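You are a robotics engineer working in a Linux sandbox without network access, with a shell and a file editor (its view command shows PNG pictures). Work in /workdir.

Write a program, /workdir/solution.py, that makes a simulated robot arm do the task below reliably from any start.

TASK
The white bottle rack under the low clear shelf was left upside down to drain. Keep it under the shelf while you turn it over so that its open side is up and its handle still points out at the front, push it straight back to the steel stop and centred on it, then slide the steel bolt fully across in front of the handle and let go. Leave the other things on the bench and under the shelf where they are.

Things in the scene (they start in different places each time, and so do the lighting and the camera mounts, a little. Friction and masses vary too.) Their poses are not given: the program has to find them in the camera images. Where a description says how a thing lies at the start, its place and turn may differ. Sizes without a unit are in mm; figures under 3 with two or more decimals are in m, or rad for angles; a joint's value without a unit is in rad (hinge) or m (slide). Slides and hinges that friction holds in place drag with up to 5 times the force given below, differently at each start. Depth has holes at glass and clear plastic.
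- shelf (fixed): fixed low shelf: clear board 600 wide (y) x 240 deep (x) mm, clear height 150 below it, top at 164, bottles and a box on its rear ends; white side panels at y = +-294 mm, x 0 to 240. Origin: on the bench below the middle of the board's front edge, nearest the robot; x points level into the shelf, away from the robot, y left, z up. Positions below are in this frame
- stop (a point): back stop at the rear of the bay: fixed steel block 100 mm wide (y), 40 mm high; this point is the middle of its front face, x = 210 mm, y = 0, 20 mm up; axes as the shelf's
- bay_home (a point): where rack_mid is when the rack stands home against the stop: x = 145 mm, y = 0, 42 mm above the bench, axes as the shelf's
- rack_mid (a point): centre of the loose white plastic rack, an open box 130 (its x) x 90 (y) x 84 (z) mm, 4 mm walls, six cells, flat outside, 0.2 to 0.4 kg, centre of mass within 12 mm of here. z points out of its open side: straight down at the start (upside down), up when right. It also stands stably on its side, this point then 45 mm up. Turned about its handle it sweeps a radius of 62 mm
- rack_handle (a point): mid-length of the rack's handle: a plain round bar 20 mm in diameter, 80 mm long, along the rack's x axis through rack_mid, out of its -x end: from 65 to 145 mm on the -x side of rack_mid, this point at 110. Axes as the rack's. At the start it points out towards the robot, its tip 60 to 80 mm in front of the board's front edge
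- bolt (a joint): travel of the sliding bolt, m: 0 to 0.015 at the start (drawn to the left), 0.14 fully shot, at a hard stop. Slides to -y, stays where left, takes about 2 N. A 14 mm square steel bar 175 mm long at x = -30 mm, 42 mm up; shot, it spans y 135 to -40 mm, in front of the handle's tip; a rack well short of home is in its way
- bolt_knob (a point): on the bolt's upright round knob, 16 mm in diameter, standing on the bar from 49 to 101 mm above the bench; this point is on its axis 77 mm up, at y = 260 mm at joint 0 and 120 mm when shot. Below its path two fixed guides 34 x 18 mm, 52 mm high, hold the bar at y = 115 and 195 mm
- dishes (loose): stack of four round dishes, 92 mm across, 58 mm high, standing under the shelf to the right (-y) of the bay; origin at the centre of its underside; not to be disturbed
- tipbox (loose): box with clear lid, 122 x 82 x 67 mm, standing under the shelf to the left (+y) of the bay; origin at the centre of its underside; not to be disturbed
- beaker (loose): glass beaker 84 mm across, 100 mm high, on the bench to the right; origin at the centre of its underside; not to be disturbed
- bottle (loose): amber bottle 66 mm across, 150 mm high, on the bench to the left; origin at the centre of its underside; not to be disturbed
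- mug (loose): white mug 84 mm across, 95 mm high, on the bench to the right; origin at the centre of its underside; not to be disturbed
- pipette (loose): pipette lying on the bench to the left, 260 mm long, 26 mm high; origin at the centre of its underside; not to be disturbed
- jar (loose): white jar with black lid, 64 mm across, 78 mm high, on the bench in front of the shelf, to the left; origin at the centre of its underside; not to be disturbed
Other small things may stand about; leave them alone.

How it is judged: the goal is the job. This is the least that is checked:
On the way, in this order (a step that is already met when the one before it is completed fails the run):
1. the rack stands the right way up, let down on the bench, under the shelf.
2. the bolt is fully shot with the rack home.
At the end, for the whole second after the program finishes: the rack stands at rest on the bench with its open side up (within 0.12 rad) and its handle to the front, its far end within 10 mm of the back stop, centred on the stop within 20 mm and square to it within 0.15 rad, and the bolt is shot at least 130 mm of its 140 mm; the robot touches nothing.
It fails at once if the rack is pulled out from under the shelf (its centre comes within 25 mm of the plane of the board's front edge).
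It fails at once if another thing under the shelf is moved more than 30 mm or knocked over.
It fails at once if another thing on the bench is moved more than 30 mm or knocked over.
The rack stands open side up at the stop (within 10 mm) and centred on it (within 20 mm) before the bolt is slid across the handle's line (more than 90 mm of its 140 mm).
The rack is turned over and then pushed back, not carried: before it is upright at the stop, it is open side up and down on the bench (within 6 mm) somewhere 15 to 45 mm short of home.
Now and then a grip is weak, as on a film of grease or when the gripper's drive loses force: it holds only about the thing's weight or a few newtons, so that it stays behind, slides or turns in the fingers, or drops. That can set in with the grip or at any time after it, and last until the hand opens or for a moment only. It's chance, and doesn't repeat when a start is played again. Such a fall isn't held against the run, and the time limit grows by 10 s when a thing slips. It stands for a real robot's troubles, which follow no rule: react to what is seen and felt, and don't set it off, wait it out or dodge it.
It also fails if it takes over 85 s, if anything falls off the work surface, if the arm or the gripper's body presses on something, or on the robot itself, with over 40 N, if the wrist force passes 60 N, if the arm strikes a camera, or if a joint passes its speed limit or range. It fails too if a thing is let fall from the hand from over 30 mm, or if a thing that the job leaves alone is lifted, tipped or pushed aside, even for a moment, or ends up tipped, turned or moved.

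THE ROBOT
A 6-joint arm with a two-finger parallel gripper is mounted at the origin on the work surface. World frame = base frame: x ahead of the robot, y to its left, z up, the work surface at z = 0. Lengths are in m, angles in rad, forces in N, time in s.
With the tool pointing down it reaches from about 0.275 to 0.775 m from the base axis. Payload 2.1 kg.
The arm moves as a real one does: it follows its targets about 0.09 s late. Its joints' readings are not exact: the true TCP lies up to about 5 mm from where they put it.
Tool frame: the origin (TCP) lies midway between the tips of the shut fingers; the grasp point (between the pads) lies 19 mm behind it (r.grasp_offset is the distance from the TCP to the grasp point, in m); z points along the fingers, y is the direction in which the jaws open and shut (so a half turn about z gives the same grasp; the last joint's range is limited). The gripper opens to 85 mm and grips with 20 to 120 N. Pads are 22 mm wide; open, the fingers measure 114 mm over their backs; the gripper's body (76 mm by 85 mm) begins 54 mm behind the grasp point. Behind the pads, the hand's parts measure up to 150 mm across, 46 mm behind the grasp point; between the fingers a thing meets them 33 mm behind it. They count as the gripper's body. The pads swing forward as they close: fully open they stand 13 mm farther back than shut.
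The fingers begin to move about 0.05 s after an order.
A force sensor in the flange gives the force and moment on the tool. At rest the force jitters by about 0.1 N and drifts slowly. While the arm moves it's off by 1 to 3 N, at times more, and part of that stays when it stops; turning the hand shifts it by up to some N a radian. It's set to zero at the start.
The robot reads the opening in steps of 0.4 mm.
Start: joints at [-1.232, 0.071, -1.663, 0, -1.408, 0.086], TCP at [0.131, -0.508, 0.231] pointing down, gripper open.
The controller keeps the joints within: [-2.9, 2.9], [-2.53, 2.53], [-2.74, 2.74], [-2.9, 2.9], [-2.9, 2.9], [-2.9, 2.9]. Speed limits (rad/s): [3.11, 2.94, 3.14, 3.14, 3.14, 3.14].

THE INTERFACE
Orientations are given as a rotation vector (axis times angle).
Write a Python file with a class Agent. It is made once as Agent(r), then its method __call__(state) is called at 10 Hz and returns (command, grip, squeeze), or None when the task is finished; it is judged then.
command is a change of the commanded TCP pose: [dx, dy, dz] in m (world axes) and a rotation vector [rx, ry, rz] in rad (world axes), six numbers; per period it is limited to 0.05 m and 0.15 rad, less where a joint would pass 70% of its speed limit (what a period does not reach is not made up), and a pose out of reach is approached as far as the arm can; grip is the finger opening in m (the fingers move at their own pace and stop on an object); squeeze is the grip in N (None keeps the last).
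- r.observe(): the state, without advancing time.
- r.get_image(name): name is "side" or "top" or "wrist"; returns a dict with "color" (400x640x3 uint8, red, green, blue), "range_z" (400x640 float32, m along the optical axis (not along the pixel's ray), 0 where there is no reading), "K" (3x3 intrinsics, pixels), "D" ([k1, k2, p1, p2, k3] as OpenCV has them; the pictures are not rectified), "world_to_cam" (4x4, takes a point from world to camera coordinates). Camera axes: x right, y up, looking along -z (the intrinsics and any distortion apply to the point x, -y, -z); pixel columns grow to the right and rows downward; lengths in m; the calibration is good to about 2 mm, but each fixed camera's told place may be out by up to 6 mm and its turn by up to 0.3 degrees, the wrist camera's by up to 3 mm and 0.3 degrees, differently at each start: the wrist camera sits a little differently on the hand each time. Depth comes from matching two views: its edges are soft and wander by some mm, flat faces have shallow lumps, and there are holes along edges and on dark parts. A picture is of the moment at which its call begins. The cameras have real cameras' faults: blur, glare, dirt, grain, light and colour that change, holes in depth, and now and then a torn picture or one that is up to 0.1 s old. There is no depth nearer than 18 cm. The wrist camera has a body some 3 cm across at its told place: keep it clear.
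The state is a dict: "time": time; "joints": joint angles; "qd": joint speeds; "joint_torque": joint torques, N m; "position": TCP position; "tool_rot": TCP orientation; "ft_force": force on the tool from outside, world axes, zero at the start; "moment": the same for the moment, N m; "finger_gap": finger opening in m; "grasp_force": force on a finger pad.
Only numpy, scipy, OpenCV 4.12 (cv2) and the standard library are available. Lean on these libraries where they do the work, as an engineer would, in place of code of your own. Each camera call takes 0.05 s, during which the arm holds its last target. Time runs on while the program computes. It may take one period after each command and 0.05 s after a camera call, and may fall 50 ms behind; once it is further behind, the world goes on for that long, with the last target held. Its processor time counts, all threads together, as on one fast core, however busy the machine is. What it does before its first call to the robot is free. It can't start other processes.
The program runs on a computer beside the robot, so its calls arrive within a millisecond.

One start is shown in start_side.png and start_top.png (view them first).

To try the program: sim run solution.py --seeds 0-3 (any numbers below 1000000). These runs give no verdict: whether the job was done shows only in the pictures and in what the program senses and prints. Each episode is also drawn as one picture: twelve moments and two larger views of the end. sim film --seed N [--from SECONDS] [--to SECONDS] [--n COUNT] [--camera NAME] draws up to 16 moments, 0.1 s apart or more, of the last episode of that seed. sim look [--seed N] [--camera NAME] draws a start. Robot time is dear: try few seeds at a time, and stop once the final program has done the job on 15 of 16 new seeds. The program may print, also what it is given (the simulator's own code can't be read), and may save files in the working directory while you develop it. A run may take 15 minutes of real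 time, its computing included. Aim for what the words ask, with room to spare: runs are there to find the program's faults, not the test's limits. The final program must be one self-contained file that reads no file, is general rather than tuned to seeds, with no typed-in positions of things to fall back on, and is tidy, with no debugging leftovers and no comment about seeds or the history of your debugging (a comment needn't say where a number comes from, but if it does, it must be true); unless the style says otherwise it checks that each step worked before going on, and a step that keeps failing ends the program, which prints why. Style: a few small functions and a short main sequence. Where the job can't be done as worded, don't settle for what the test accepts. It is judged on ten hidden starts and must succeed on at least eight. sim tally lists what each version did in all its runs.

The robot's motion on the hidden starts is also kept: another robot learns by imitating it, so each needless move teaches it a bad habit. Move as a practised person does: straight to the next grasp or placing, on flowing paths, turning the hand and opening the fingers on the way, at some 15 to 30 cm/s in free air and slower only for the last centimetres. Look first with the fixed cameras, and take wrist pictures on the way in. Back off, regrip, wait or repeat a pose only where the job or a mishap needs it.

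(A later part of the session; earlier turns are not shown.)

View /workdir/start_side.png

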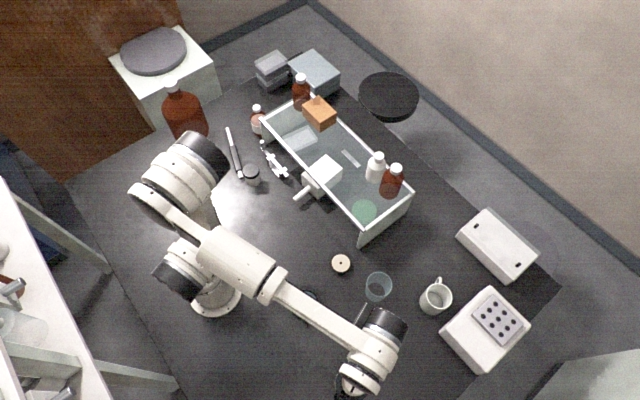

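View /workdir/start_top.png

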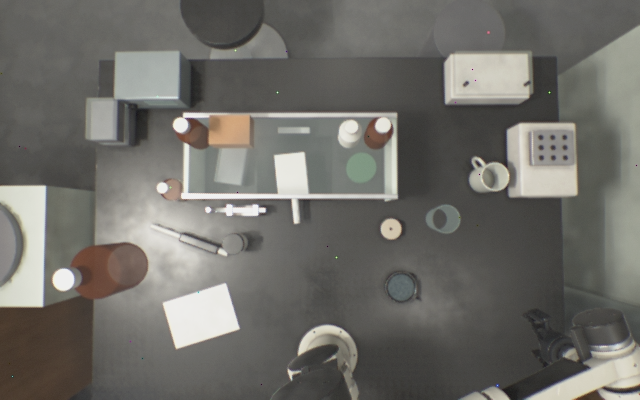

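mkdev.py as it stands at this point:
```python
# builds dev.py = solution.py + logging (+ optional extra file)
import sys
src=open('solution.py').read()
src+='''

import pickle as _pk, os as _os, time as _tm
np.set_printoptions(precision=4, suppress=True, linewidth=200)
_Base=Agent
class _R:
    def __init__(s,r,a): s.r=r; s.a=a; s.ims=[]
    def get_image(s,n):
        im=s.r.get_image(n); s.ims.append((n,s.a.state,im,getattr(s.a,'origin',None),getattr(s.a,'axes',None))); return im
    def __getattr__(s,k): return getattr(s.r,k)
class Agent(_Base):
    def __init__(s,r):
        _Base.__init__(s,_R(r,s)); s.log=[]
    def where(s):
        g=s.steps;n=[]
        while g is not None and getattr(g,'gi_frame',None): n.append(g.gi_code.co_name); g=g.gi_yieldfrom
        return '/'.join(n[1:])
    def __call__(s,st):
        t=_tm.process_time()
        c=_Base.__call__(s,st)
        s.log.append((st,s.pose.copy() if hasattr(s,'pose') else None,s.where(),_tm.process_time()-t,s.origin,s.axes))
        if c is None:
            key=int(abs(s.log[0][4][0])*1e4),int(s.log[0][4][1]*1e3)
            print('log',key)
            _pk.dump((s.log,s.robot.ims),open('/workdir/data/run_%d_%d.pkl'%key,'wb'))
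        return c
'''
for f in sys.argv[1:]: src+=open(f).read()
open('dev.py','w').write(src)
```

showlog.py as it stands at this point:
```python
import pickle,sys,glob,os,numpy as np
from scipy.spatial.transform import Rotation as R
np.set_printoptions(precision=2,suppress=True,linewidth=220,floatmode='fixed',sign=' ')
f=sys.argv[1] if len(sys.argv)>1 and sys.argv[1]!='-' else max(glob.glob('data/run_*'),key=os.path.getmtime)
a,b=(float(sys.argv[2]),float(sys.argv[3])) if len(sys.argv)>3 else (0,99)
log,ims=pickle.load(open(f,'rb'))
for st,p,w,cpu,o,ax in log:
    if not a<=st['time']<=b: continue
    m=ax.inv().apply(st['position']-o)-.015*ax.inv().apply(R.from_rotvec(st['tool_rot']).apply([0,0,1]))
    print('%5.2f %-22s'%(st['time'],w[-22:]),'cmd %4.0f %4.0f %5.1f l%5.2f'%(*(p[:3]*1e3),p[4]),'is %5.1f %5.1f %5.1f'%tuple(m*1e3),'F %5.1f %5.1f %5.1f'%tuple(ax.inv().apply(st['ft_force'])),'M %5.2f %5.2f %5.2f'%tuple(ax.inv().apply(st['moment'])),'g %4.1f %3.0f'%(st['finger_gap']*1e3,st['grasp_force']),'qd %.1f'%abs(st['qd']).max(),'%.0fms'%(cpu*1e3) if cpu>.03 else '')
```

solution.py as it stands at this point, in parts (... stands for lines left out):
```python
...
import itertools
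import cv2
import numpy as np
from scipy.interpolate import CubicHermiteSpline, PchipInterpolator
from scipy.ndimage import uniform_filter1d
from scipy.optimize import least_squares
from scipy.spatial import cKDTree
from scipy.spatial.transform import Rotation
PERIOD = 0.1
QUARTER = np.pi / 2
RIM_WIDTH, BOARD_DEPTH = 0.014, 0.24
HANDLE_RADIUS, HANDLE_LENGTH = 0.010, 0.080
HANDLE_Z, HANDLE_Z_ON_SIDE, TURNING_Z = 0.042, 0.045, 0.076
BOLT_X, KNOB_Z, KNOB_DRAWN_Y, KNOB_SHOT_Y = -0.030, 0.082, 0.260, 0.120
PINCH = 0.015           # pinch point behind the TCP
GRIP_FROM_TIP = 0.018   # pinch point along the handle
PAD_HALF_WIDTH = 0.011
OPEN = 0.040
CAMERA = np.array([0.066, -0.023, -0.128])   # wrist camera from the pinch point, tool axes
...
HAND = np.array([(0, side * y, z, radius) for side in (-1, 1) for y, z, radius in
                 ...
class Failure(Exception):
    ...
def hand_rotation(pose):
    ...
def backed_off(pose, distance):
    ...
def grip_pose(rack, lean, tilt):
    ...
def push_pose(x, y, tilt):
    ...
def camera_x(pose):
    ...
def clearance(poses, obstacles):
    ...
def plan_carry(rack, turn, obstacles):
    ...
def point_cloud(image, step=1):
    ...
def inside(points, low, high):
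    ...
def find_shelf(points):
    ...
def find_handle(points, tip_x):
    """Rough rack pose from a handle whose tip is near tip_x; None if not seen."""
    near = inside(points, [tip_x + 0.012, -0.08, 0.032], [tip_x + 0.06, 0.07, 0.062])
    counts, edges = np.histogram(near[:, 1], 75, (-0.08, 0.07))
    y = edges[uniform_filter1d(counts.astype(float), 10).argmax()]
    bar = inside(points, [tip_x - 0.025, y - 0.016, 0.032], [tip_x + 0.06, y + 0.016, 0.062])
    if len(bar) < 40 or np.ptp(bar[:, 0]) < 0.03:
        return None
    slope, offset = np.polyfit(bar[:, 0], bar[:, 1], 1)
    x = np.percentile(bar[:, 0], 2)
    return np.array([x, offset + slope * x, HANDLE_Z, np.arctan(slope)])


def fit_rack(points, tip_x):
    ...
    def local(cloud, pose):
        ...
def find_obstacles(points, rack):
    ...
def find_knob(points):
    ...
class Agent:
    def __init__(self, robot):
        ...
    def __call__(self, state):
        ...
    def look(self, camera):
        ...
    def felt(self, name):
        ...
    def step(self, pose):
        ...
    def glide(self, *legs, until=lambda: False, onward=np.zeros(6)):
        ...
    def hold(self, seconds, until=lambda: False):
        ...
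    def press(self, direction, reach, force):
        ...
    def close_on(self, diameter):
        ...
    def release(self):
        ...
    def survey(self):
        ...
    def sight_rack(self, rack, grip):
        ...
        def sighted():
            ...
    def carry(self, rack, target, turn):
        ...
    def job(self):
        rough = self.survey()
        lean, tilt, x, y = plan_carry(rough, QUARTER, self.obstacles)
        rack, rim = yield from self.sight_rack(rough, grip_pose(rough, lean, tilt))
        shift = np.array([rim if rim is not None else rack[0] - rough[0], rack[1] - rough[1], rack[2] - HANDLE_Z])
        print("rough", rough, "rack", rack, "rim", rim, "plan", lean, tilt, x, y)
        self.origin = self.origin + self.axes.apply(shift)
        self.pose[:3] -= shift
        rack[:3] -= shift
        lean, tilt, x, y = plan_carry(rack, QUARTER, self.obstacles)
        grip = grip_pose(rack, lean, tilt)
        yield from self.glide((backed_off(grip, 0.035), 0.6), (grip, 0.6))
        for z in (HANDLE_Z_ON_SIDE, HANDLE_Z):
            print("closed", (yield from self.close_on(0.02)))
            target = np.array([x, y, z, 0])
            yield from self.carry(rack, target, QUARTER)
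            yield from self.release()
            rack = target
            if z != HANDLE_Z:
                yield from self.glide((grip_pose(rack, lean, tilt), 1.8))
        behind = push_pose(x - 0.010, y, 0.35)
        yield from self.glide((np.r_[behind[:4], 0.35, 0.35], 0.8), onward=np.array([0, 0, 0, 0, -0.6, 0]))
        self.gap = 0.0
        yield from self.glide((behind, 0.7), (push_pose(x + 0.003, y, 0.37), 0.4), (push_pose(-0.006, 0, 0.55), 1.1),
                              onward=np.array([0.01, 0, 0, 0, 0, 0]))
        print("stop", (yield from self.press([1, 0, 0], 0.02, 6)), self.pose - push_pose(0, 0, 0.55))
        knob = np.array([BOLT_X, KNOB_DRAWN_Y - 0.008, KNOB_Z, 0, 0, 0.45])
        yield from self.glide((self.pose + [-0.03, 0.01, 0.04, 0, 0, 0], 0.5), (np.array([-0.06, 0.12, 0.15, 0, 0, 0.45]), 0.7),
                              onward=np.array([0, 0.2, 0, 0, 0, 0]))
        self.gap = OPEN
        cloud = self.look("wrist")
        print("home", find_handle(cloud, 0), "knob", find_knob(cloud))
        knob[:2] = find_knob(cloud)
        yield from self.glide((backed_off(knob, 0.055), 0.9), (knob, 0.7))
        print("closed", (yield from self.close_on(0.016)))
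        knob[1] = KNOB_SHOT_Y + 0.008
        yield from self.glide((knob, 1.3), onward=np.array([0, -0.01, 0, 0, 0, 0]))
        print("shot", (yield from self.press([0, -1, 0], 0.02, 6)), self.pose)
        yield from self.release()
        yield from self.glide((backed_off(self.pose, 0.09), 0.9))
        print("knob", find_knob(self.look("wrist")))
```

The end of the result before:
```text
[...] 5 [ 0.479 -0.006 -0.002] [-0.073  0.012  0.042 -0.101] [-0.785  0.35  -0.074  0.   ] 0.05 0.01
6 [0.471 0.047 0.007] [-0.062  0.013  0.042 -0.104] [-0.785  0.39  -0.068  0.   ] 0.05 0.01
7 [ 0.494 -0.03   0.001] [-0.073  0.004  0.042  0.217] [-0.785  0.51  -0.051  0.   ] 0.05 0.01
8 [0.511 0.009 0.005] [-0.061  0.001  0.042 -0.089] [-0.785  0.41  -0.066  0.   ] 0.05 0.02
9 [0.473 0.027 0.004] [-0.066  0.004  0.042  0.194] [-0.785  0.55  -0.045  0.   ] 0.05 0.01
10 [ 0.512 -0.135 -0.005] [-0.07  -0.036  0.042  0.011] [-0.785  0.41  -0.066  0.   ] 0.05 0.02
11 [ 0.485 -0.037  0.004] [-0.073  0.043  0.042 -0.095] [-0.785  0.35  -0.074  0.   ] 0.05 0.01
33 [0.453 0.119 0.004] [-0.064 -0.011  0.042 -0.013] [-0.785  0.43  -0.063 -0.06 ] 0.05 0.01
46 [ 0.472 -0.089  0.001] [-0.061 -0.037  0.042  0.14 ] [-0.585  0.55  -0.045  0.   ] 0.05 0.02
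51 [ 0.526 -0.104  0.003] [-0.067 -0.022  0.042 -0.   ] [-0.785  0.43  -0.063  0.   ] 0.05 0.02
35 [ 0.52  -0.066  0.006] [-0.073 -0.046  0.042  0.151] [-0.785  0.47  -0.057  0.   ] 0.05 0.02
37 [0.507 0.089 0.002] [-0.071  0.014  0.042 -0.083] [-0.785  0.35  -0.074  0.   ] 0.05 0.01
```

```bash
cd /workdir; python3 - <<'E'
s=open('solution.py').read()
s=s.replace("""    slope, offset = np.polyfit(bar[:, 0], bar[:, 1], 1)
    x = np.percentile(bar[:, 0], 2)
    return np.array([x, offset + slope * x, HANDLE_Z, np.arctan(slope)])""","""    return np.array([np.percentile(bar[:, 0], 2), np.median(bar[:, 1]), HANDLE_Z, 0])""")
s=s.replace("rack[1] - rough[1], rack[2]","rack[1] + 0.028 * rack[3] - rough[1], rack[2]")
open('solution.py','w').write(s)
E
python3 mkdev.py extra_shots.py; sim run dev.py --seeds 0; python3 showlog.py
```

```text
seed 0: ran (27.95 s)
  peaks (forces smoothed over 0.04 s; joint_speed as a share of its limit): {'wrist_N': 26.99, 'joint_speed': 0.61}
  printed:
    rough [-0.0643  0.0148  0.042   0.    ] rack [-0.0752  0.0127  0.0355  0.0653] rim -0.010883221469065474 plan -0.7853981633974485 0.45000000000000007 -0.059753920389039206 0.0
    closed True
    closed True
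    stop True [0.008 0.    0.    0.    0.    0.   ]
    home [0.0044 0.0025 0.042  0.    ] knob [-0.0276  0.2448]
    closed True
    shot True [-0.0276  0.112   0.082   0.      0.      0.45  ]
    knob [-0.0272  0.1162]
    log (4784, 44)
seed 0 drawn, picture: /workdir/pics/film_21_0.png
1 run
 0.00 sight_rack/glide       cmd -260 -596 239.7 l-0.00 is -260.9 -598.4 239.9 F   0.0   0.0   0.0 M  0.00 -0.00  0.00 g 85.3   0 qd 0.0 99ms
 0.15 sight_rack/glide       cmd -259 -591 238.9 l-0.01 is -260.9 -598.2 240.0 F  -0.1  -0.0   0.1 M -0.01  0.01  0.00 g 80.0   0 qd 0.0 
 0.25 sight_rack/glide       cmd -257 -582 237.8 l-0.03 is -260.3 -595.8 239.4 F  -0.2  -0.7  -0.1 M -0.04  0.01 -0.01 g 66.2   0 qd 0.2 
 0.35 sight_rack/glide       cmd -254 -570 236.2 l-0.05 is -258.8 -589.4 238.3 F  -0.4   0.5   0.4 M -0.03  0.03 -0.00 g 51.7   0 qd 0.3 
 0.45 sight_rack/glide       cmd -250 -555 234.2 l-0.08 is -256.4 -579.8 237.4 F  -0.1  -0.4   0.4 M -0.03  0.05 -0.01 g 40.0   0 qd 0.4 
 0.55 sight_rack/glide       cmd -246 -537 231.8 l-0.11 is -253.3 -567.2 236.1 F  -0.7  -0.4  -0.9 M -0.02  0.07 -0.00 g 40.0   0 qd 0.4 
 0.65 sight_rack/glide       cmd -241 -517 229.1 l-0.14 is -249.6 -551.9 234.3 F  -1.1   0.4   0.2 M -0.02  0.09 -0.01 g 40.0   0 qd 0.5 
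 0.75 sight_rack/glide       cmd -236 -495 226.1 l-0.18 is -245.2 -534.0 232.0 F  -1.9  -1.0   0.7 M -0.02  0.13  0.00 g 40.0   0 qd 0.5 
 0.85 sight_rack/glide       cmd -230 -472 222.7 l-0.22 is -240.3 -513.9 229.3 F  -0.8  -1.2   0.1 M -0.03  0.15 -0.01 g 40.0   0 qd 0.6 
 0.95 sight_rack/glide       cmd -223 -447 219.1 l-0.27 is -234.8 -491.8 226.3 F  -1.8  -1.3  -0.5 M -0.04  0.19  0.00 g 40.0   0 qd 0.6 
 1.05 sight_rack/glide       cmd -217 -421 215.2 l-0.31 is -228.7 -468.3 223.0 F  -1.8  -0.5  -0.0 M -0.06  0.23 -0.01 g 40.0   0 qd 0.6 
 1.15 sight_rack/glide       cmd -210 -394 211.1 l-0.36 is -222.3 -443.4 219.4 F  -1.5  -0.4  -0.2 M -0.07  0.26  0.00 g 40.0   0 qd 0.6 
 1.25 sight_rack/glide       cmd -202 -366 206.7 l-0.40 is -215.6 -417.2 215.4 F  -2.6  -0.6  -0.0 M -0.10  0.28  0.00 g 40.0   0 qd 0.6 
 1.35 sight_rack/glide       cmd -195 -338 202.2 l-0.45 is -208.6 -390.3 211.3 F  -3.0  -0.2  -1.3 M -0.13  0.32  0.02 g 40.0   0 qd 0.6 
 1.45 sight_rack/glide       cmd -187 -310 197.5 l-0.49 is -201.3 -362.8 206.9 F  -2.8  -1.7  -0.2 M -0.16  0.35  0.02 g 40.0   0 qd 0.5 
 1.55 sight_rack/glide       cmd -180 -283 192.7 l-0.54 is -193.9 -335.1 202.3 F  -3.2  -0.3  -0.0 M -0.19  0.37  0.03 g 40.0   0 qd 0.5 
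 1.65 sight_rack/glide       cmd -172 -256 187.7 l-0.58 is -186.3 -307.3 197.5 F  -3.1  -0.0   0.6 M -0.22  0.38  0.03 g 40.0   0 qd 0.5 
 1.75 sight_rack/glide       cmd -165 -229 182.7 l-0.62 is -178.6 -279.9 192.6 F  -3.4  -0.3  -0.7 M -0.26  0.40  0.05 g 40.0   0 qd 0.5 
 1.85 sight_rack/glide       cmd -157 -204 177.6 l-0.66 is -171.0 -253.0 187.6 F  -2.9  -1.1  -0.5 M -0.29  0.39  0.04 g 40.0   0 qd 0.4 
 1.95 sight_rack/glide       cmd -150 -181 172.4 l-0.69 is -163.4 -227.0 182.5 F  -2.5  -1.1  -0.4 M -0.32  0.38  0.05 g 40.0   0 qd 0.4 
 2.05 sight_rack/glide       cmd -143 -159 167.3 l-0.72 is -156.3 -201.8 177.5 F  -2.9  -1.4   0.0 M -0.36  0.38  0.06 g 40.0   0 qd 0.4 
 2.15 sight_rack/glide       cmd -137 -139 162.1 l-0.74 is -149.0 -178.4 172.6 F  -4.7  -1.0  -0.4 M -0.37  0.38  0.07 g 40.0   0 qd 0.5 
 2.25 sight_rack/glide       cmd -130 -121 157.0 l-0.76 is -142.0 -156.7 167.5 F  -4.0  -1.6   0.7 M -0.40  0.38  0.08 g 40.0   0 qd 0.5 
 2.35 sight_rack/glide       cmd -124 -106 151.9 l-0.78 is -135.4 -136.9 162.3 F  -4.1  -2.0  -0.1 M -0.43  0.36  0.07 g 40.0   0 qd 0.5 
 2.45 sight_rack/glide       cmd -119  -93 146.9 l-0.78 is -129.3 -119.4 157.1 F  -4.6  -1.1  -0.1 M -0.42  0.35  0.09 g 40.0   0 qd 0.4 
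 2.55 sight_rack/glide       cmd -114  -84 141.8 l-0.79 is -123.5 -104.5 151.9 F  -4.4  -2.0   0.0 M -0.43  0.34  0.08 g 40.0   0 qd 0.4 
 2.65 sight_rack/glide       cmd -109  -74 135.4 l-0.79 is -118.2 -92.4 146.8 F  -4.0  -1.8   0.1 M -0.44  0.34  0.08 g 40.0   0 qd 0.4 
 2.75 sight_rack/glide       cmd -103  -65 127.9 l-0.79 is -113.0 -82.7 141.7 F  -4.6  -1.6  -0.1 M -0.44  0.33  0.08 g 40.0   0 qd 0.4 
 2.90 sight_rack/glide       cmd  -97  -57 119.6 l-0.79 is -107.0 -72.5 134.7 F  -4.1  -2.7   0.8 M -0.44  0.34  0.08 g 40.0   0 qd 0.3 
 3.05 glide                  cmd  -81  -48 116.4 l-0.79 is -90.4 -63.7 133.2 F  -4.4  -2.7   0.9 M -0.45  0.34  0.09 g 40.0   0 qd 0.3 
 3.20 glide                  cmd  -76  -39 104.9 l-0.79 is -84.7 -54.8 124.4 F  -5.0  -2.8   0.8 M -0.44  0.34  0.09 g 40.0   0 qd 0.3 
 3.30 glide                  cmd  -72  -30  92.7 l-0.79 is -79.7 -47.0 115.5 F  -4.4  -2.3   0.2 M -0.44  0.33  0.09 g 40.0   0 qd 0.4 
 3.40 glide                  cmd  -68  -22  81.1 l-0.79 is -75.6 -37.7 103.7 F  -4.9  -2.3   0.8 M -0.44  0.34  0.10 g 40.0   0 qd 0.5 
 3.50 glide                  cmd  -65  -15  71.0 l-0.79 is -71.7 -28.9  91.4 F  -4.1  -1.4  -0.2 M -0.44  0.34  0.09 g 40.0   0 qd 0.5 
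 3.60 glide                  cmd  -61   -9  63.8 l-0.79 is -68.3 -20.8  79.6 F  -5.1  -2.1  -0.7 M -0.46  0.34  0.10 g 40.0   0 qd 0.5 
 3.70 glide                  cmd  -58   -3  58.5 l-0.79 is -65.3 -13.9  69.6 F  -4.6  -2.2   0.1 M -0.46  0.35  0.11 g 40.0   0 qd 0.4 
 3.80 glide                  cmd  -55    2  53.4 l-0.79 is -62.2  -8.0  62.3 F  -4.4  -2.3   0.3 M -0.46  0.34  0.09 g 40.0   0 qd 0.3 
 3.90 glide                  cmd  -52    7  48.9 l-0.79 is -58.4  -2.9  57.4 F  -4.4  -2.5  -0.4 M -0.46  0.35  0.10 g 40.0   0 qd 0.3 
 4.00 glide                  cmd  -49   10  45.3 l-0.79 is -54.4   2.2  53.0 F  -5.4  -1.7   0.1 M -0.45  0.34  0.10 g 40.0   0 qd 0.2 
 4.10 glide                  cmd  -47   13  42.9 l-0.79 is -51.3   6.9  48.7 F  -4.5  -2.4   0.1 M -0.46  0.34  0.10 g 40.0   0 qd 0.2 
 4.20 glide                  cmd  -46   14  42.0 l-0.79 is -48.9  10.7  45.1 F  -4.4  -2.0   0.4 M -0.45  0.35  0.10 g 40.0   0 qd 0.2 
 4.30 close_on/hold/glide    cmd  -46   14  42.0 l-0.79 is -47.4  13.1  42.9 F  -4.3  -2.0   0.1 M -0.46  0.34  0.10 g 40.0   0 qd 0.1 
 4.40 close_on/hold/glide    cmd  -46   14  42.0 l-0.79 is -46.6  13.9  42.2 F  -4.9  -2.0  -0.0 M -0.47  0.35  0.09 g 34.0   0 qd 0.0 
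 4.50 carry/hold/glide       cmd  -46   14  42.0 l-0.79 is -46.4  13.9  42.2 F  -4.5  -0.9  -0.1 M -0.47  0.45  0.11 g 19.5  14 qd 0.0 
 4.60 carry/glide            cmd  -46   14  43.5 l-0.78 is -46.4  13.9  42.2 F  -5.5  -2.3  -1.3 M -0.61  0.57  0.13 g 17.0 107 qd 0.0 
 4.70 carry/glide            cmd  -46   14  47.3 l-0.76 is -46.1  13.7  42.5 F  -6.3  -2.1  -0.8 M -0.46  0.56  0.32 g 17.0 108 qd 0.1 
 4.80 carry/glide            cmd  -46   14  52.8 l-0.72 is -45.9  13.1  43.8 F  -3.6  -1.2  -2.6 M -0.47  0.46  0.18 g 17.0 108 qd 0.3 
 4.90 carry/glide            cmd  -46   13  59.0 l-0.68 is -46.3  12.8  47.2 F  -4.3  -2.1  -4.3 M -0.93  1.11  0.10 g 17.0 108 qd 0.5 
 5.00 carry/glide            cmd  -45   13  65.2 l-0.63 is -46.2  12.5  52.8 F  -4.3  -2.4  -4.2 M -0.91  1.11  0.08 g 17.0 108 qd 0.7 
 5.10 carry/glide            cmd  -45   12  70.7 l-0.58 is -45.8  12.2  59.4 F  -5.2  -2.2  -4.9 M -0.86  1.10  0.08 g 17.0 108 qd 0.9 
 5.20 carry/glide            cmd  -45   12  74.5 l-0.53 is -45.4  11.9  65.9 F  -4.6  -2.8  -4.9 M -0.82  1.10  0.08 g 17.0 108 qd 1.1 
 5.30 carry/glide            cmd  -44   11  76.0 l-0.47 is -44.9  11.6  71.5 F  -3.9  -2.0  -4.9 M -0.76  1.10  0.06 g 17.0 108 qd 1.2 
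 5.40 carry/glide            cmd  -44   11  76.0 l-0.41 is -44.5  11.3  75.3 F  -4.9  -1.8  -5.1 M -0.70  1.10  0.05 g 17.0 108 qd 1.3 
 5.50 carry/glide            cmd  -43   10  76.0 l-0.33 is -44.3  10.4  76.5 F  -4.9  -2.8  -5.1 M -0.69  1.13  0.03 g 17.0 108 qd 1.5 
 5.60 carry/glide            cmd  -43    9  76.0 l-0.27 is -44.4   9.4  76.0 F  -4.9  -2.6  -4.9 M -0.61  1.17  0.04 g 17.0 108 qd 1.9 
 5.70 carry/glide            cmd  -43    9  76.0 l-0.20 is -44.2   9.4  76.1 F  -4.6  -2.4  -5.1 M -0.53  1.17  0.05 g 17.0 108 qd 1.9 
 5.80 carry/glide            cmd  -42    8  76.0 l-0.14 is -43.8   9.5  76.3 F  -4.4  -2.2  -5.4 M -0.43  1.18  0.05 g 17.0 108 qd 1.8 
 5.90 carry/glide            cmd  -42    8  76.0 l-0.07 is -42.8   9.4  76.9 F  -4.3  -3.2  -4.8 M -0.38  1.15  0.03 g 17.0 108 qd 1.6 
 6.00 carry/glide            cmd  -41    7  76.0 l-0.01 is -42.3   8.9  77.2 F  -3.8  -2.1  -5.2 M -0.31  1.20  0.02 g 17.0 108 qd 1.4 
 6.10 carry/glide            cmd  -41    6  76.0 l 0.06 is -42.4   7.9  76.3 F  -4.5  -2.2  -5.8 M -0.26  1.27  0.01 g 17.0 108 qd 1.3 
 6.20 carry/glide            cmd  -40    6  76.0 l 0.14 is -42.1   7.1  76.2 F  -4.3  -3.0  -5.6 M -0.19  1.21 -0.01 g 17.0 108 qd 1.1 
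 6.30 carry/glide            cmd  -40    5  76.0 l 0.22 is -41.5   6.5  76.3 F  -5.0  -3.5  -5.9 M -0.09  1.23 -0.02 g 17.0 108 qd 1.0 
 6.40 carry/glide            cmd  -39    4  76.0 l 0.30 is -40.9   5.8  76.3 F  -4.7  -3.6  -6.4 M -0.01  1.23 -0.03 g 17.0 108 qd 0.8 
 6.50 carry/glide            cmd  -39    4  76.0 l 0.39 is -40.4   5.1  76.4 F  -5.1  -3.7  -6.4 M  0.07  1.24 -0.05 g 17.0 108 qd 0.7 
 6.60 carry/glide            cmd  -38    3  76.0 l 0.46 is -39.7   4.4  76.3 F  -4.6  -4.3  -6.4 M  0.18  1.24 -0.07 g 17.0 108 qd 0.7 
 6.70 carry/glide            cmd  -38    2  75.3 l 0.51 is -39.2   4.1  75.9 F  -3.7  -3.5  -6.2 M  0.30  1.25 -0.05 g 17.0 108 qd 0.6 
 6.80 carry/glide            cmd  -37    2  72.9 l 0.57 is -38.9   3.6  75.2 F  -4.8  -4.2  -6.5 M  0.35  1.27 -0.09 g 17.0 108 qd 0.5 
 6.90 carry/glide            cmd  -37    1  69.1 l 0.62 is -38.3   3.0  74.6 F  -4.8  -4.8  -5.1 M  0.39  1.22 -0.11 g 17.0 108 qd 0.5 
 7.00 carry/glide            cmd  -37    1  64.5 l 0.67 is -37.6   2.5  72.6 F  -4.5  -4.3  -6.2 M  0.46  1.23 -0.11 g 17.0 108 qd 0.5 
 7.10 carry/glide            cmd  -36    1  59.7 l 0.72 is -37.3   2.0  68.7 F  -4.3  -4.4  -5.9 M  0.52  1.23 -0.12 g 17.0 108 qd 0.6 
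 7.20 carry/glide            cmd  -36    0  55.2 l 0.75 is -37.1   1.5  63.9 F  -4.4  -4.7  -6.6 M  0.58  1.23 -0.12 g 17.0 108 qd 0.5 
 7.30 carry/glide            cmd  -36    0  51.6 l 0.77 is -36.9   1.0  58.9 F  -4.2  -5.4  -6.8 M  0.60  1.24 -0.15 g 17.0 108 qd 0.5 
 7.40 carry/glide            cmd  -36    0  49.3 l 0.79 is -36.7   0.7  54.3 F  -4.3  -5.3  -6.2 M  0.65  1.24 -0.15 g 17.0 108 qd 0.4 
 7.50 carry/glide            cmd  -36    0  49.0 l 0.79 is -36.6   0.4  50.7 F  -4.1  -5.3  -6.6 M  0.69  1.25 -0.14 g 17.0 108 qd 0.2 
 7.60 carry/press            cmd  -36    0  48.0 l 0.79 is -36.4   0.0  49.0 F  -4.2  -5.2  -6.9 M  0.69  1.26 -0.15 g 17.0 108 qd 0.1 
 7.70 carry/press            cmd  -36    0  47.0 l 0.79 is -36.1   0.0  49.0 F  -4.2  -5.2  -6.5 M  0.68  1.23 -0.15 g 17.0 108 qd 0.0 
 7.80 carry/press            cmd  -36    0  46.0 l 0.79 is -35.8   0.2  48.9 F  -3.8  -4.8  -6.5 M  0.67  1.21 -0.14 g 17.0 108 qd 0.0 
 7.90 carry/press            cmd  -36    0  45.0 l 0.79 is -35.9   0.1  47.8 F  -4.7  -5.5  -5.6 M  0.53  1.02 -0.31 g 17.0 108 qd 0.0 
 8.00 ase/release/hold/glide cmd  -36    0  45.0 l 0.79 is -36.0  -0.2  46.7 F  -7.1  -7.2  -1.0 M -0.02  0.81 -0.68 g 17.0 108 qd 0.0 
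 8.10 ase/release/hold/glide cmd  -36    0  45.0 l 0.79 is -35.8  -0.1  45.9 F  -3.9  -5.0  -2.5 M  0.30  0.48 -0.15 g 22.7   0 qd 0.0 
 8.20 glide                  cmd  -36    0  45.0 l 0.77 is -35.7   0.2  45.5 F  -4.1  -5.4  -2.9 M  0.31  0.47 -0.17 g 37.5   0 qd 0.0 
 8.45 glide                  cmd  -36    0  45.0 l 0.73 is -35.4   0.5  45.1 F  -4.2  -5.0  -2.4 M  0.32  0.47 -0.14 g 40.0   0 qd 0.1 
 8.55 glide                  cmd  -36    0  45.0 l 0.67 is -35.8   0.3  44.2 F  -4.4  -5.2  -3.4 M  0.32  0.49 -0.14 g 40.0   0 qd 0.3 
 8.65 glide                  cmd  -36    0  45.0 l 0.59 is -36.1   0.0  44.0 F  -4.2  -6.0  -3.5 M  0.28  0.49 -0.14 g 40.0   0 qd 0.5 
 8.75 glide                  cmd  -36    0  45.0 l 0.49 is -36.0   0.1  44.2 F  -3.8  -4.5  -3.2 M  0.26  0.50 -0.12 g 40.0   0 qd 0.6 
 8.85 glide                  cmd  -36    0  45.0 l 0.38 is -36.0   0.2  44.4 F  -4.7  -4.3  -3.5 M  0.21  0.50 -0.12 g 40.0   0 qd 0.8 
 8.95 glide                  cmd  -36    0  45.0 l 0.28 is -36.1   0.2  44.6 F  -5.4  -5.0  -3.2 M  0.14  0.50 -0.10 g 40.0   0 qd 0.9 
 9.05 glide                  cmd  -36    0  45.0 l 0.19 is -36.0   0.1  45.1 F  -4.8  -4.8  -2.9 M  0.09  0.50 -0.08 g 40.0   0 qd 0.9 
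 9.15 glide                  cmd  -36    0  45.0 l 0.10 is -35.9   0.0  45.7 F  -4.0  -3.6  -2.5 M  0.04  0.49 -0.06 g 40.0   0 qd 0.8 
 9.25 glide                  cmd  -36    0  45.0 l 0.02 is -35.9  -0.1  45.9 F  -4.4  -3.5  -2.4 M -0.02  0.48 -0.05 g 40.0   0 qd 0.8 
 9.35 glide                  cmd  -36    0  45.0 l-0.05 is -35.9  -0.2  45.8 F  -3.7  -3.1  -2.8 M -0.06  0.49 -0.02 g 40.0   0 qd 1.0 
 9.45 glide                  cmd  -36    0  45.0 l-0.11 is -36.0  -0.3  45.8 F  -4.4  -2.9  -2.2 M -0.11  0.48 -0.02 g 40.0   0 qd 1.2 
 9.55 glide                  cmd  -36    0  45.0 l-0.17 is -36.0  -0.3  45.8 F  -4.3  -2.8  -2.4 M -0.14  0.48 -0.00 g 40.0   0 qd 1.4 
 9.65 glide                  cmd  -36    0  45.0 l-0.23 is -36.1  -0.4  45.7 F  -3.8  -3.2  -1.4 M -0.17  0.45  0.00 g 40.0   0 qd 1.5 
 9.75 glide                  cmd  -36    0  45.0 l-0.28 is -36.9  -0.7  44.8 F  -4.5  -3.1  -2.0 M -0.20  0.48  0.02 g 40.0   0 qd 1.7 
 9.85 glide                  cmd  -36    0  45.0 l-0.33 is -37.0  -0.8  44.6 F  -4.0  -2.2  -1.1 M -0.22  0.44  0.02 g 40.0   0 qd 1.8 
 9.95 glide                  cmd  -36    0  45.0 l-0.38 is -36.5  -0.7  45.3 F  -4.3  -2.2  -1.5 M -0.25  0.44  0.03 g 40.0   0 qd 1.8 
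10.05 glide                  cmd  -36    0  45.0 l-0.44 is -36.4  -0.7  45.5 F  -4.7  -1.6  -1.7 M -0.26  0.44  0.05 g 40.0   0 qd 1.8 
10.15 glide                  cmd  -36    0  45.0 l-0.50 is -36.5  -0.8  45.3 F  -4.1  -1.4  -1.5 M -0.29  0.43  0.05 g 40.0   0 qd 1.7 
10.25 glide                  cmd  -36    0  45.0 l-0.56 is -36.6  -0.8  45.3 F  -5.0  -1.9  -0.8 M -0.32  0.43  0.05 g 40.0   0 qd 1.6 
10.35 glide                  cmd  -36    0  45.0 l-0.63 is -36.6  -0.8  45.2 F  -4.3  -2.3  -1.1 M -0.33  0.42  0.07 g 40.0   0 qd 1.5 
10.45 glide                  cmd  -36    0  45.0 l-0.70 is -36.5  -0.7  45.3 F  -4.6  -1.1  -1.0 M -0.35  0.41  0.08 g 40.0   0 qd 1.3 
10.55 glide                  cmd  -36    0  45.0 l-0.75 is -36.5  -0.8  45.3 F  -4.1  -1.5  -0.1 M -0.38  0.39  0.09 g 40.0   0 qd 1.1 
10.65 glide                  cmd  -36    0  45.0 l-0.78 is -36.3  -1.6  44.7 F  -3.8  -2.1   0.2 M -0.42  0.38  0.07 g 40.0   0 qd 0.8 
10.75 glide                  cmd  -36    0  45.0 l-0.79 is -36.4  -2.3  43.8 F  -4.7  -2.1   0.2 M -0.44  0.39  0.08 g 40.0   0 qd 0.4 
10.85 close_on/hold/glide    cmd  -36    0  45.0 l-0.79 is -36.5  -2.2  43.5 F  -4.5  -1.9  -0.1 M -0.44  0.37  0.08 g 40.0   0 qd 0.1 
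< truncated lines 121-165 >
...2.4 M  0.20  0.42 -0.10 g 40.0   0 qd 0.7 
15.60 glide                  cmd  -79    0  52.3 l 0.35 is -72.7   0.3  51.5 F  -3.9  -4.7  -2.2 M  0.17  0.42 -0.09 g 40.0   0 qd 0.7 
15.70 glide                  cmd  -81    0  52.6 l 0.28 is -76.9   0.4  53.0 F  -4.5  -3.8  -2.0 M  0.13  0.40 -0.07 g 40.0   0 qd 0.6 
15.80 glide                  cmd  -81    0  52.8 l 0.21 is -79.1   0.4  53.4 F  -4.4  -3.4  -2.6 M  0.09  0.41 -0.06 g 34.0   0 qd 0.6 
15.90 glide                  cmd  -81    0  52.8 l 0.15 is -80.6   0.3  53.3 F  -4.2  -3.3  -2.6 M  0.06  0.40 -0.05 g 19.1   0 qd 0.6 
16.00 glide                  cmd  -81    0  52.6 l 0.09 is -81.1   0.3  53.5 F  -4.4  -3.4  -1.7 M  0.01  0.40 -0.04 g  4.2   0 qd 0.6 
16.10 glide                  cmd  -80    0  52.5 l 0.04 is -80.9   0.2  53.7 F  -4.0  -3.1  -1.8 M -0.03  0.39 -0.02 g  0.0   0 qd 0.7 
16.20 glide                  cmd  -80    0  52.4 l 0.01 is -80.3  -0.1  53.8 F  -4.4  -3.6  -2.3 M -0.07  0.39 -0.02 g  0.0   0 qd 0.6 
16.30 glide                  cmd  -79    0  52.3 l 0.00 is -79.5  -0.3  53.9 F  -4.4  -3.6  -2.1 M -0.10  0.40 -0.01 g  0.0   0 qd 0.5 
16.40 glide                  cmd  -78    0  52.3 l 0.00 is -78.8  -0.7  53.9 F  -5.1  -3.6  -1.8 M -0.12  0.39 -0.01 g  0.0   0 qd 0.3 
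16.50 glide                  cmd  -75    0  52.2 l 0.00 is -78.3  -0.5  53.7 F  -4.4  -2.7  -2.0 M -0.12  0.39  0.00 g  0.0   0 qd 0.1 
16.60 glide                  cmd  -71    0  52.1 l 0.00 is -77.6  -0.1  52.7 F  -4.9  -3.0  -1.5 M -0.11  0.41  0.00 g  0.0   0 qd 0.1 
16.70 glide                  cmd  -67    0  52.0 l 0.00 is -74.5   0.3  52.2 F  -5.3  -2.7  -1.8 M -0.11  0.42  0.01 g  0.0   0 qd 0.1 
16.80 glide                  cmd  -63    0  51.8 l 0.00 is -70.4   0.1  51.9 F  -4.5  -2.8  -1.7 M -0.11  0.40  0.00 g  0.0   0 qd 0.1 
16.90 glide                  cmd  -59    0  51.6 l 0.00 is -66.6  -0.3  51.6 F -10.3  -2.7   2.8 M -0.08  1.09  0.01 g -0.0   3 qd 0.1 
17.00 glide                  cmd  -54    0  51.3 l 0.00 is -62.3  -0.2  51.8 F  -6.7  -3.3  -2.6 M -0.11  0.82 -0.01 g  0.0   1 qd 0.2 
17.10 glide                  cmd  -49    0  50.9 l 0.00 is -57.2   0.1  52.2 F  -6.2  -2.5  -2.2 M -0.10  0.82 -0.01 g  0.0   1 qd 0.3 
17.20 glide                  cmd  -44    0  50.6 l 0.00 is -52.7  -0.1  51.7 F  -6.4  -3.3  -3.0 M -0.11  0.86 -0.00 g  0.0   1 qd 0.3 
17.30 glide                  cmd  -39    0  50.2 l 0.00 is -47.9  -0.1  51.3 F  -7.2  -3.0  -2.9 M -0.11  0.86 -0.00 g  0.0   1 qd 0.4 
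17.40 glide                  cmd  -35    0  49.8 l 0.00 is -43.0  -0.1  50.9 F  -7.0  -3.2  -3.0 M -0.11  0.87 -0.01 g  0.0   1 qd 0.4 
17.50 glide                  cmd  -31    0  49.5 l 0.00 is -38.3  -0.1  50.5 F  -6.7  -3.1  -3.2 M -0.12  0.89 -0.01 g  0.0   1 qd 0.4 
17.60 glide                  cmd  -27    0  49.3 l 0.00 is -34.0  -0.1  50.1 F  -6.7  -2.8  -4.0 M -0.11  0.91 -0.01 g  0.0   1 qd 0.4 
17.70 glide                  cmd  -25    0  49.1 l 0.00 is -30.1  -0.1  49.8 F  -6.9  -2.8  -3.3 M -0.09  0.91 -0.01 g  0.0   1 qd 0.4 
17.80 glide                  cmd  -23    0  49.0 l 0.00 is -27.0  -0.1  49.5 F  -6.4  -2.5  -2.9 M -0.09  0.91 -0.00 g  0.0   1 qd 0.3 
17.90 press                  cmd  -22    0  49.0 l 0.00 is -24.7  -0.1  49.2 F  -6.8  -2.5  -2.9 M -0.10  0.93 -0.02 g  0.0   1 qd 0.2 
18.00 press                  cmd  -21    0  49.0 l 0.00 is -23.5  -0.3  48.9 F -10.9  -2.3   3.5 M -0.05  0.93  0.01 g -0.0   3 qd 0.0 
18.10 press                  cmd  -20    0  49.0 l 0.00 is -22.4  -0.3  48.9 F -10.1  -3.0   2.5 M -0.10  0.92 -0.01 g -0.0   3 qd 0.0 
18.20 press                  cmd  -19    0  49.0 l 0.00 is -21.4  -0.2  49.0 F  -9.7  -2.9   1.0 M -0.09  0.93 -0.01 g -0.0   3 qd 0.0 
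18.30 press                  cmd  -18    0  49.0 l 0.00 is -20.4  -0.3  48.9 F  -9.1  -3.0   1.6 M -0.09  0.92 -0.01 g -0.0   3 qd 0.0 
18.40 press                  cmd  -17    0  49.0 l 0.00 is -19.4  -0.2  49.0 F  -9.5  -3.0   1.5 M -0.11  0.91 -0.02 g -0.0   3 qd 0.0 
18.50 press                  cmd  -16    0  49.0 l 0.00 is -18.4  -0.2  49.0 F  -9.8  -3.4   1.8 M -0.10  0.91 -0.01 g -0.0   3 qd 0.0 
18.60 press                  cmd  -15    0  49.0 l 0.00 is -17.4  -0.2  49.0 F -10.2  -2.9   2.0 M -0.11  0.91 -0.02 g -0.0   3 qd 0.0 
18.70 press                  cmd  -14    0  49.0 l 0.00 is -16.4  -0.2  49.0 F  -9.6  -2.9   1.5 M -0.10  0.92 -0.01 g -0.0   3 qd 0.0 
18.80 press                  cmd  -13    0  49.0 l 0.00 is -15.4  -0.2  49.0 F -10.0  -2.7   1.2 M -0.10  0.92 -0.01 g -0.0   3 qd 0.0 
18.90 press                  cmd  -12    0  49.0 l 0.00 is -14.4  -0.2  49.0 F  -9.7  -3.0   1.4 M -0.11  0.92 -0.02 g -0.0   3 qd 0.0 
19.00 press                  cmd  -11    0  49.0 l 0.00 is -13.4  -0.2  49.0 F  -9.9  -3.6   1.7 M -0.09  0.93 -0.02 g -0.0   3 qd 0.0 
19.10 press                  cmd  -10    0  49.0 l 0.00 is -12.4  -0.2  49.0 F  -9.5  -3.0   1.8 M -0.10  0.92 -0.02 g -0.0   3 qd 0.0 
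19.20 press                  cmd   -9    0  49.0 l 0.00 is -11.4  -0.2  49.0 F  -9.8  -3.0   1.9 M -0.08  0.92 -0.01 g -0.0   3 qd 0.0 
19.30 glide                  cmd  -12    0  51.9 l 0.00 is -10.5  -0.3  48.9 F -21.2  -1.2   8.6 M  0.17  1.89  0.17 g -0.0   8 qd 0.0 
19.40 glide                  cmd  -18    2  59.1 l 0.00 is -10.5  -0.3  49.0 F -16.2  -1.6   2.1 M  0.16  1.80  0.16 g -0.0   6 qd 0.1 
19.50 glide                  cmd  -26    4  69.0 l 0.00 is -13.0  -0.4  52.1 F  -3.7  -2.9  -3.0 M -0.12  0.50 -0.02 g  0.0   0 qd 0.3 
19.60 glide                  cmd  -34    7  79.6 l 0.00 is -19.0   0.9  59.6 F  -3.4  -2.7  -3.4 M -0.11  0.52 -0.03 g  0.0   0 qd 0.5 
19.70 glide                  cmd  -39   10  89.0 l 0.00 is -26.2   3.6  70.3 F  -3.7  -3.4  -3.5 M -0.12  0.51 -0.03 g  0.0   0 qd 0.6 
19.80 glide                  cmd  -43   16  98.5 l 0.00 is -32.9   7.1  81.6 F  -4.4  -2.5  -2.7 M -0.11  0.51 -0.02 g  0.0   0 qd 0.5 
19.90 glide                  cmd  -47   27 109.6 l 0.00 is -38.5  11.0  91.6 F  -5.0  -3.6  -2.6 M -0.13  0.51 -0.03 g  0.0   0 qd 0.4 
20.00 glide                  cmd  -51   42 121.2 l 0.00 is -43.4  17.2 100.6 F  -4.0  -3.3  -3.3 M -0.14  0.54 -0.04 g  0.0   0 qd 0.5 
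20.10 glide                  cmd  -55   60 132.1 l 0.00 is -47.3  28.5 111.7 F  -3.8  -4.5  -3.0 M -0.15  0.52 -0.04 g  0.0   0 qd 0.5 
20.20 glide                  cmd  -58   79 141.3 l 0.00 is -50.7  43.9 123.8 F  -4.1  -3.8  -2.0 M -0.13  0.48 -0.03 g  0.0   0 qd 0.5 
20.30 glide                  cmd  -59  100 147.6 l 0.00 is -53.9  62.0 134.6 F  -4.2  -2.9  -1.7 M -0.12  0.47 -0.02 g  0.0   0 qd 0.5 
20.40 glide                  cmd  -60  120 150.0 l 0.00 is -56.5  81.7 143.3 F  -4.5  -3.1  -1.6 M -0.12  0.44 -0.02 g  0.0   0 qd 0.5 
20.50 glide                  cmd  -60  140 151.6 l 0.00 is -58.1 102.3 149.0 F  -4.6  -3.5  -1.9 M -0.11  0.43 -0.02 g  0.0   0 qd 0.5 
20.65 glide                  cmd  -60  160 151.6 l 0.00 is -60.1 124.2 149.9 F  -4.2  -4.5  -2.8 M -0.19  0.47 -0.04 g  6.0   0 qd 0.3 
20.75 glide                  cmd  -60  180 150.5 l 0.00 is -59.7 142.1 152.3 F  -5.1  -3.6  -2.3 M -0.13  0.44 -0.02 g 20.9   0 qd 0.5 
20.85 glide                  cmd  -59  197 148.4 l 0.00 is -59.5 162.3 152.2 F  -4.3  -3.4  -1.1 M -0.11  0.44 -0.01 g 35.8   0 qd 0.5 
20.95 glide                  cmd  -58  213 145.6 l 0.00 is -59.2 181.2 150.5 F  -4.7  -3.3  -1.6 M -0.10  0.44  0.00 g 40.0   0 qd 0.5 
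21.05 glide                  cmd  -56  226 142.2 l 0.00 is -58.4 198.1 148.1 F  -5.0  -3.3  -1.9 M -0.11  0.45 -0.01 g 40.0   0 qd 0.5 
21.15 glide                  cmd  -55  236 138.6 l 0.00 is -57.2 213.5 145.1 F  -4.0  -2.5  -1.8 M -0.09  0.44 -0.01 g 40.0   0 qd 0.4 
21.25 glide                  cmd  -53  243 135.0 l 0.00 is -55.9 226.2 141.5 F  -3.7  -2.8  -1.9 M -0.10  0.44 -0.00 g 40.0   0 qd 0.3 
21.35 glide                  cmd  -52  245 131.5 l 0.00 is -54.4 235.7 137.8 F  -4.4  -3.2  -1.7 M -0.09  0.44 -0.01 g 40.0   0 qd 0.3 
21.45 glide                  cmd  -49  245 126.4 l 0.00 is -52.8 241.7 134.2 F  -4.4  -2.6  -2.1 M -0.08  0.46  0.00 g 40.0   0 qd 0.2 
21.55 glide                  cmd  -45  245 118.4 l 0.00 is -51.2 244.3 130.7 F  -5.3  -2.4  -1.9 M -0.09  0.45  0.01 g 40.0   0 qd 0.1 
21.65 glide                  cmd  -41  245 108.8 l 0.00 is -48.5 245.0 125.9 F  -4.8  -2.1  -1.5 M -0.11  0.44 -0.00 g 40.0   0 qd 0.2 
21.75 glide                  cmd  -36  245  99.1 l 0.00 is -44.3 244.9 118.0 F  -4.6  -1.6  -1.7 M -0.09  0.44  0.01 g 40.0   0 qd 0.2 
21.85 glide                  cmd  -32  245  90.5 l 0.00 is -39.7 244.5 107.8 F  -3.6  -2.9  -1.0 M -0.11  0.44 -0.01 g 40.0   0 qd 0.3 
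21.95 glide                  cmd  -29  245  84.3 l 0.00 is -35.2 244.2  97.7 F  -4.6  -2.6  -2.0 M -0.11  0.46 -0.00 g 40.0   0 qd 0.2 
22.05 glide                  cmd  -28  245  82.0 l 0.00 is -31.4 244.0  89.3 F  -4.6  -3.0  -1.8 M -0.10  0.45 -0.00 g 40.0   0 qd 0.2 
22.15 close_on/hold/glide    cmd  -28  245  82.0 l 0.00 is -28.8 244.0  83.7 F  -4.6  -2.8  -2.7 M -0.11  0.45 -0.01 g 40.0   0 qd 0.1 
22.25 close_on/hold/glide    cmd  -28  245  82.0 l 0.00 is -27.7 244.1  81.8 F  -4.6  -3.1  -2.5 M -0.10  0.45 -0.00 g 34.0   0 qd 0.0 
22.35 close_on/hold/glide    cmd  -28  245  82.0 l 0.00 is -27.5 244.8  82.1 F  -7.2   4.9  -1.6 M  0.83  0.82  0.52 g 19.1   3 qd 0.0 
22.45 glide                  cmd  -28  243  82.0 l 0.00 is -27.5 245.3  82.3 F  -8.5  -0.2  -3.7 M  0.11  1.23  0.25 g 14.9  30 qd 0.0 
22.55 glide                  cmd  -28  238  82.0 l 0.00 is -27.5 245.2  82.4 F  -4.7   2.9  -9.0 M  0.57  0.99  0.47 g 14.9  29 qd 0.0 
22.65 glide                  cmd  -28  230  82.0 l 0.00 is -27.6 243.1  82.3 F  -3.8   3.0  -7.0 M  0.59  0.72  0.48 g 14.9  29 qd 0.1 
22.75 glide                  cmd  -28  219  82.0 l 0.00 is -27.5 237.5  82.3 F  -4.7   3.6  -7.5 M  0.66  0.95  0.49 g 14.9  29 qd 0.2 
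22.85 glide                  cmd  -28  207  82.0 l 0.00 is -27.6 229.1  82.3 F  -3.8   3.8  -8.8 M  0.67  0.94  0.49 g 14.9  29 qd 0.2 
22.95 glide                  cmd  -28  195  82.0 l 0.00 is -27.6 218.6  82.3 F  -5.0   3.6  -9.1 M  0.67  1.03  0.51 g 14.9  29 qd 0.2 
23.05 glide                  cmd  -28  181  82.0 l 0.00 is -27.6 206.6  82.3 F  -5.4   2.8  -9.1 M  0.66  1.11  0.52 g 14.9  29 qd 0.3 
23.15 glide                  cmd  -28  168  82.0 l 0.00 is -27.7 193.7  82.2 F  -4.8   3.8 -10.8 M  0.67  1.19  0.52 g 14.9  29 qd 0.3 
23.25 glide                  cmd  -28  156  82.0 l 0.00 is -27.7 180.5  82.2 F  -4.8   3.1 -11.1 M  0.66  1.27  0.53 g 14.9  29 qd 0.3 
23.35 glide                  cmd  -28  146  82.0 l 0.00 is -27.7 167.5  82.2 F  -4.7   3.5 -12.0 M  0.66  1.33  0.53 g 14.9  29 qd 0.3 
23.45 glide                  cmd  -28  137  82.0 l 0.00 is -27.7 155.5  82.2 F  -5.5   3.0 -12.3 M  0.65  1.38  0.53 g 14.9  29 qd 0.2 
23.55 glide                  cmd  -28  131  82.0 l 0.00 is -27.8 144.9  82.1 F  -4.6   3.1 -12.9 M  0.62  1.42  0.51 g 14.9  29 qd 0.2 
23.65 glide                  cmd  -28  128  82.0 l 0.00 is -27.8 136.5  82.1 F  -5.5   2.1 -13.6 M  0.61  1.47  0.51 g 14.9  29 qd 0.1 
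23.75 press                  cmd  -28  127  82.0 l 0.00 is -27.8 130.8  82.1 F  -5.7   2.8 -14.0 M  0.60  1.51  0.51 g 14.9  29 qd 0.1 
23.85 press                  cmd  -28  126  82.0 l 0.00 is -27.8 128.0  82.1 F  -5.5   2.9 -13.1 M  0.60  1.52  0.50 g 14.9  29 qd 0.0 
23.95 press                  cmd  -28  125  82.0 l 0.00 is -27.8 127.0  82.1 F  -5.8   3.0 -11.6 M  0.60  1.47  0.48 g 14.9  30 qd 0.0 
24.05 press                  cmd  -28  124  82.0 l 0.00 is -27.8 126.2  82.1 F  -5.9   3.1 -11.5 M  0.58  1.43  0.47 g 14.9  30 qd 0.0 
24.15 press                  cmd  -28  123  82.0 l 0.00 is -27.8 125.2  82.1 F  -5.7   2.9 -10.8 M  0.59  1.40  0.46 g 14.9  30 qd 0.0 
24.25 press                  cmd  -28  122  82.0 l 0.00 is -27.8 124.2  82.1 F  -5.4   3.0 -10.9 M  0.59  1.39  0.46 g 14.9  30 qd 0.0 
24.35 press                  cmd  -28  121  82.0 l 0.00 is -27.8 123.2  82.0 F  -5.5   2.8 -11.0 M  0.59  1.39  0.46 g 14.9  30 qd 0.0 
24.45 press                  cmd  -28  120  82.0 l 0.00 is -27.8 122.2  82.1 F  -5.8   2.4 -11.0 M  0.59  1.41  0.47 g 14.9  30 qd 0.0 
24.55 press                  cmd  -28  119  82.0 l 0.00 is -27.8 121.2  82.1 F  -5.7   2.8 -11.1 M  0.61  1.42  0.48 g 14.9  30 qd 0.0 
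24.65 press                  cmd  -28  118  82.0 l 0.00 is -27.8 120.2  82.0 F  -6.4   2.9 -10.7 M  0.60  1.42  0.48 g 14.9  30 qd 0.0 
24.75 press                  cmd  -28  117  82.0 l 0.00 is -27.8 119.2  82.0 F  -6.5   2.8 -11.0 M  0.61  1.42  0.49 g 14.9  30 qd 0.0 
24.85 press                  cmd  -28  116  82.0 l 0.00 is -27.8 118.2  82.0 F  -6.2   2.8 -11.1 M  0.60  1.43  0.48 g 14.9  30 qd 0.0 
24.95 press                  cmd  -28  115  82.0 l 0.00 is -27.8 117.2  82.1 F  -5.9   2.8 -11.2 M  0.60  1.43  0.47 g 14.9  30 qd 0.0 
25.05 press                  cmd  -28  114  82.0 l 0.00 is -27.8 116.2  82.0 F  -5.8   2.7 -11.1 M  0.60  1.44  0.48 g 14.9  30 qd 0.0 
25.15 press                  cmd  -28  113  82.0 l 0.00 is -27.8 115.2  82.0 F  -6.0   2.7 -11.3 M  0.60  1.43  0.47 g 14.9  30 qd 0.0 
25.25 press                  cmd  -28  112  82.0 l 0.00 is -27.8 114.6  82.1 F  -7.0   7.1 -12.8 M  1.23  1.74  0.84 g 14.9  30 qd 0.0 
25.35 ase/release/hold/glide cmd  -28  112  82.0 l 0.00 is -27.8 114.5  82.1 F  -6.9  13.0 -16.4 M  2.07  1.93  1.30 g 14.9  30 qd 0.0 
25.45 ase/release/hold/glide cmd  -28  112  82.0 l 0.00 is -27.7 113.3  82.4 F  -4.6  -3.5  -2.5 M -0.16  0.47 -0.03 g 20.9   0 qd 0.1 
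25.55 glide                  cmd  -29  112  84.8 l 0.00 is -27.2 112.3  82.9 F  -4.7  -3.2  -1.9 M -0.10  0.45 -0.00 g 35.8   0 qd 0.0 
25.80 glide                  cmd  -33  112  92.2 l 0.00 is -27.5 111.5  83.0 F  -4.7  -3.0  -2.3 M -0.11  0.44  0.00 g 40.0   0 qd 0.1 
25.90 glide                  cmd  -38  112 103.0 l 0.00 is -29.6 110.7  85.7 F  -4.2  -2.7  -2.9 M -0.11  0.45 -0.01 g 40.0   0 qd 0.2 
26.00 glide                  cmd  -44  112 115.8 l 0.00 is -33.4 110.9  93.6 F  -4.4  -2.9  -2.5 M -0.11  0.44 -0.01 g 40.0   0 qd 0.3 
26.10 glide                  cmd  -50  112 129.2 l 0.00 is -38.4 111.5 105.4 F  -4.0  -3.3  -1.6 M -0.11  0.44 -0.02 g 40.0   0 qd 0.4 
26.20 glide                  cmd  -57  112 142.0 l 0.00 is -44.4 111.8 118.6 F  -4.7  -3.6  -3.3 M -0.12  0.45 -0.01 g 40.0   0 qd 0.4 
26.30 glide                  cmd  -62  112 152.8 l 0.00 is -50.7 112.0 132.2 F  -4.1  -2.6  -2.9 M -0.11  0.46 -0.01 g 40.0   0 qd 0.4 
26.40 glide                  cmd  -65  112 160.3 l 0.00 is -56.8 112.1 144.7 F  -3.9  -3.5  -1.9 M -0.10  0.45 -0.01 g 40.0   0 qd 0.4 
26.50 glide                  cmd  -67  112 163.0 l 0.00 is -62.0 111.9 154.6 F  -4.7  -2.7  -1.6 M -0.11  0.46 -0.01 g 40.0   0 qd 0.3 
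26.60                        cmd  -67  112 163.0 l 0.00 is -65.2 112.2 161.3 F  -4.9  -3.1  -1.7 M -0.12  0.45 -0.01 g 40.0   0 qd 0.1
```

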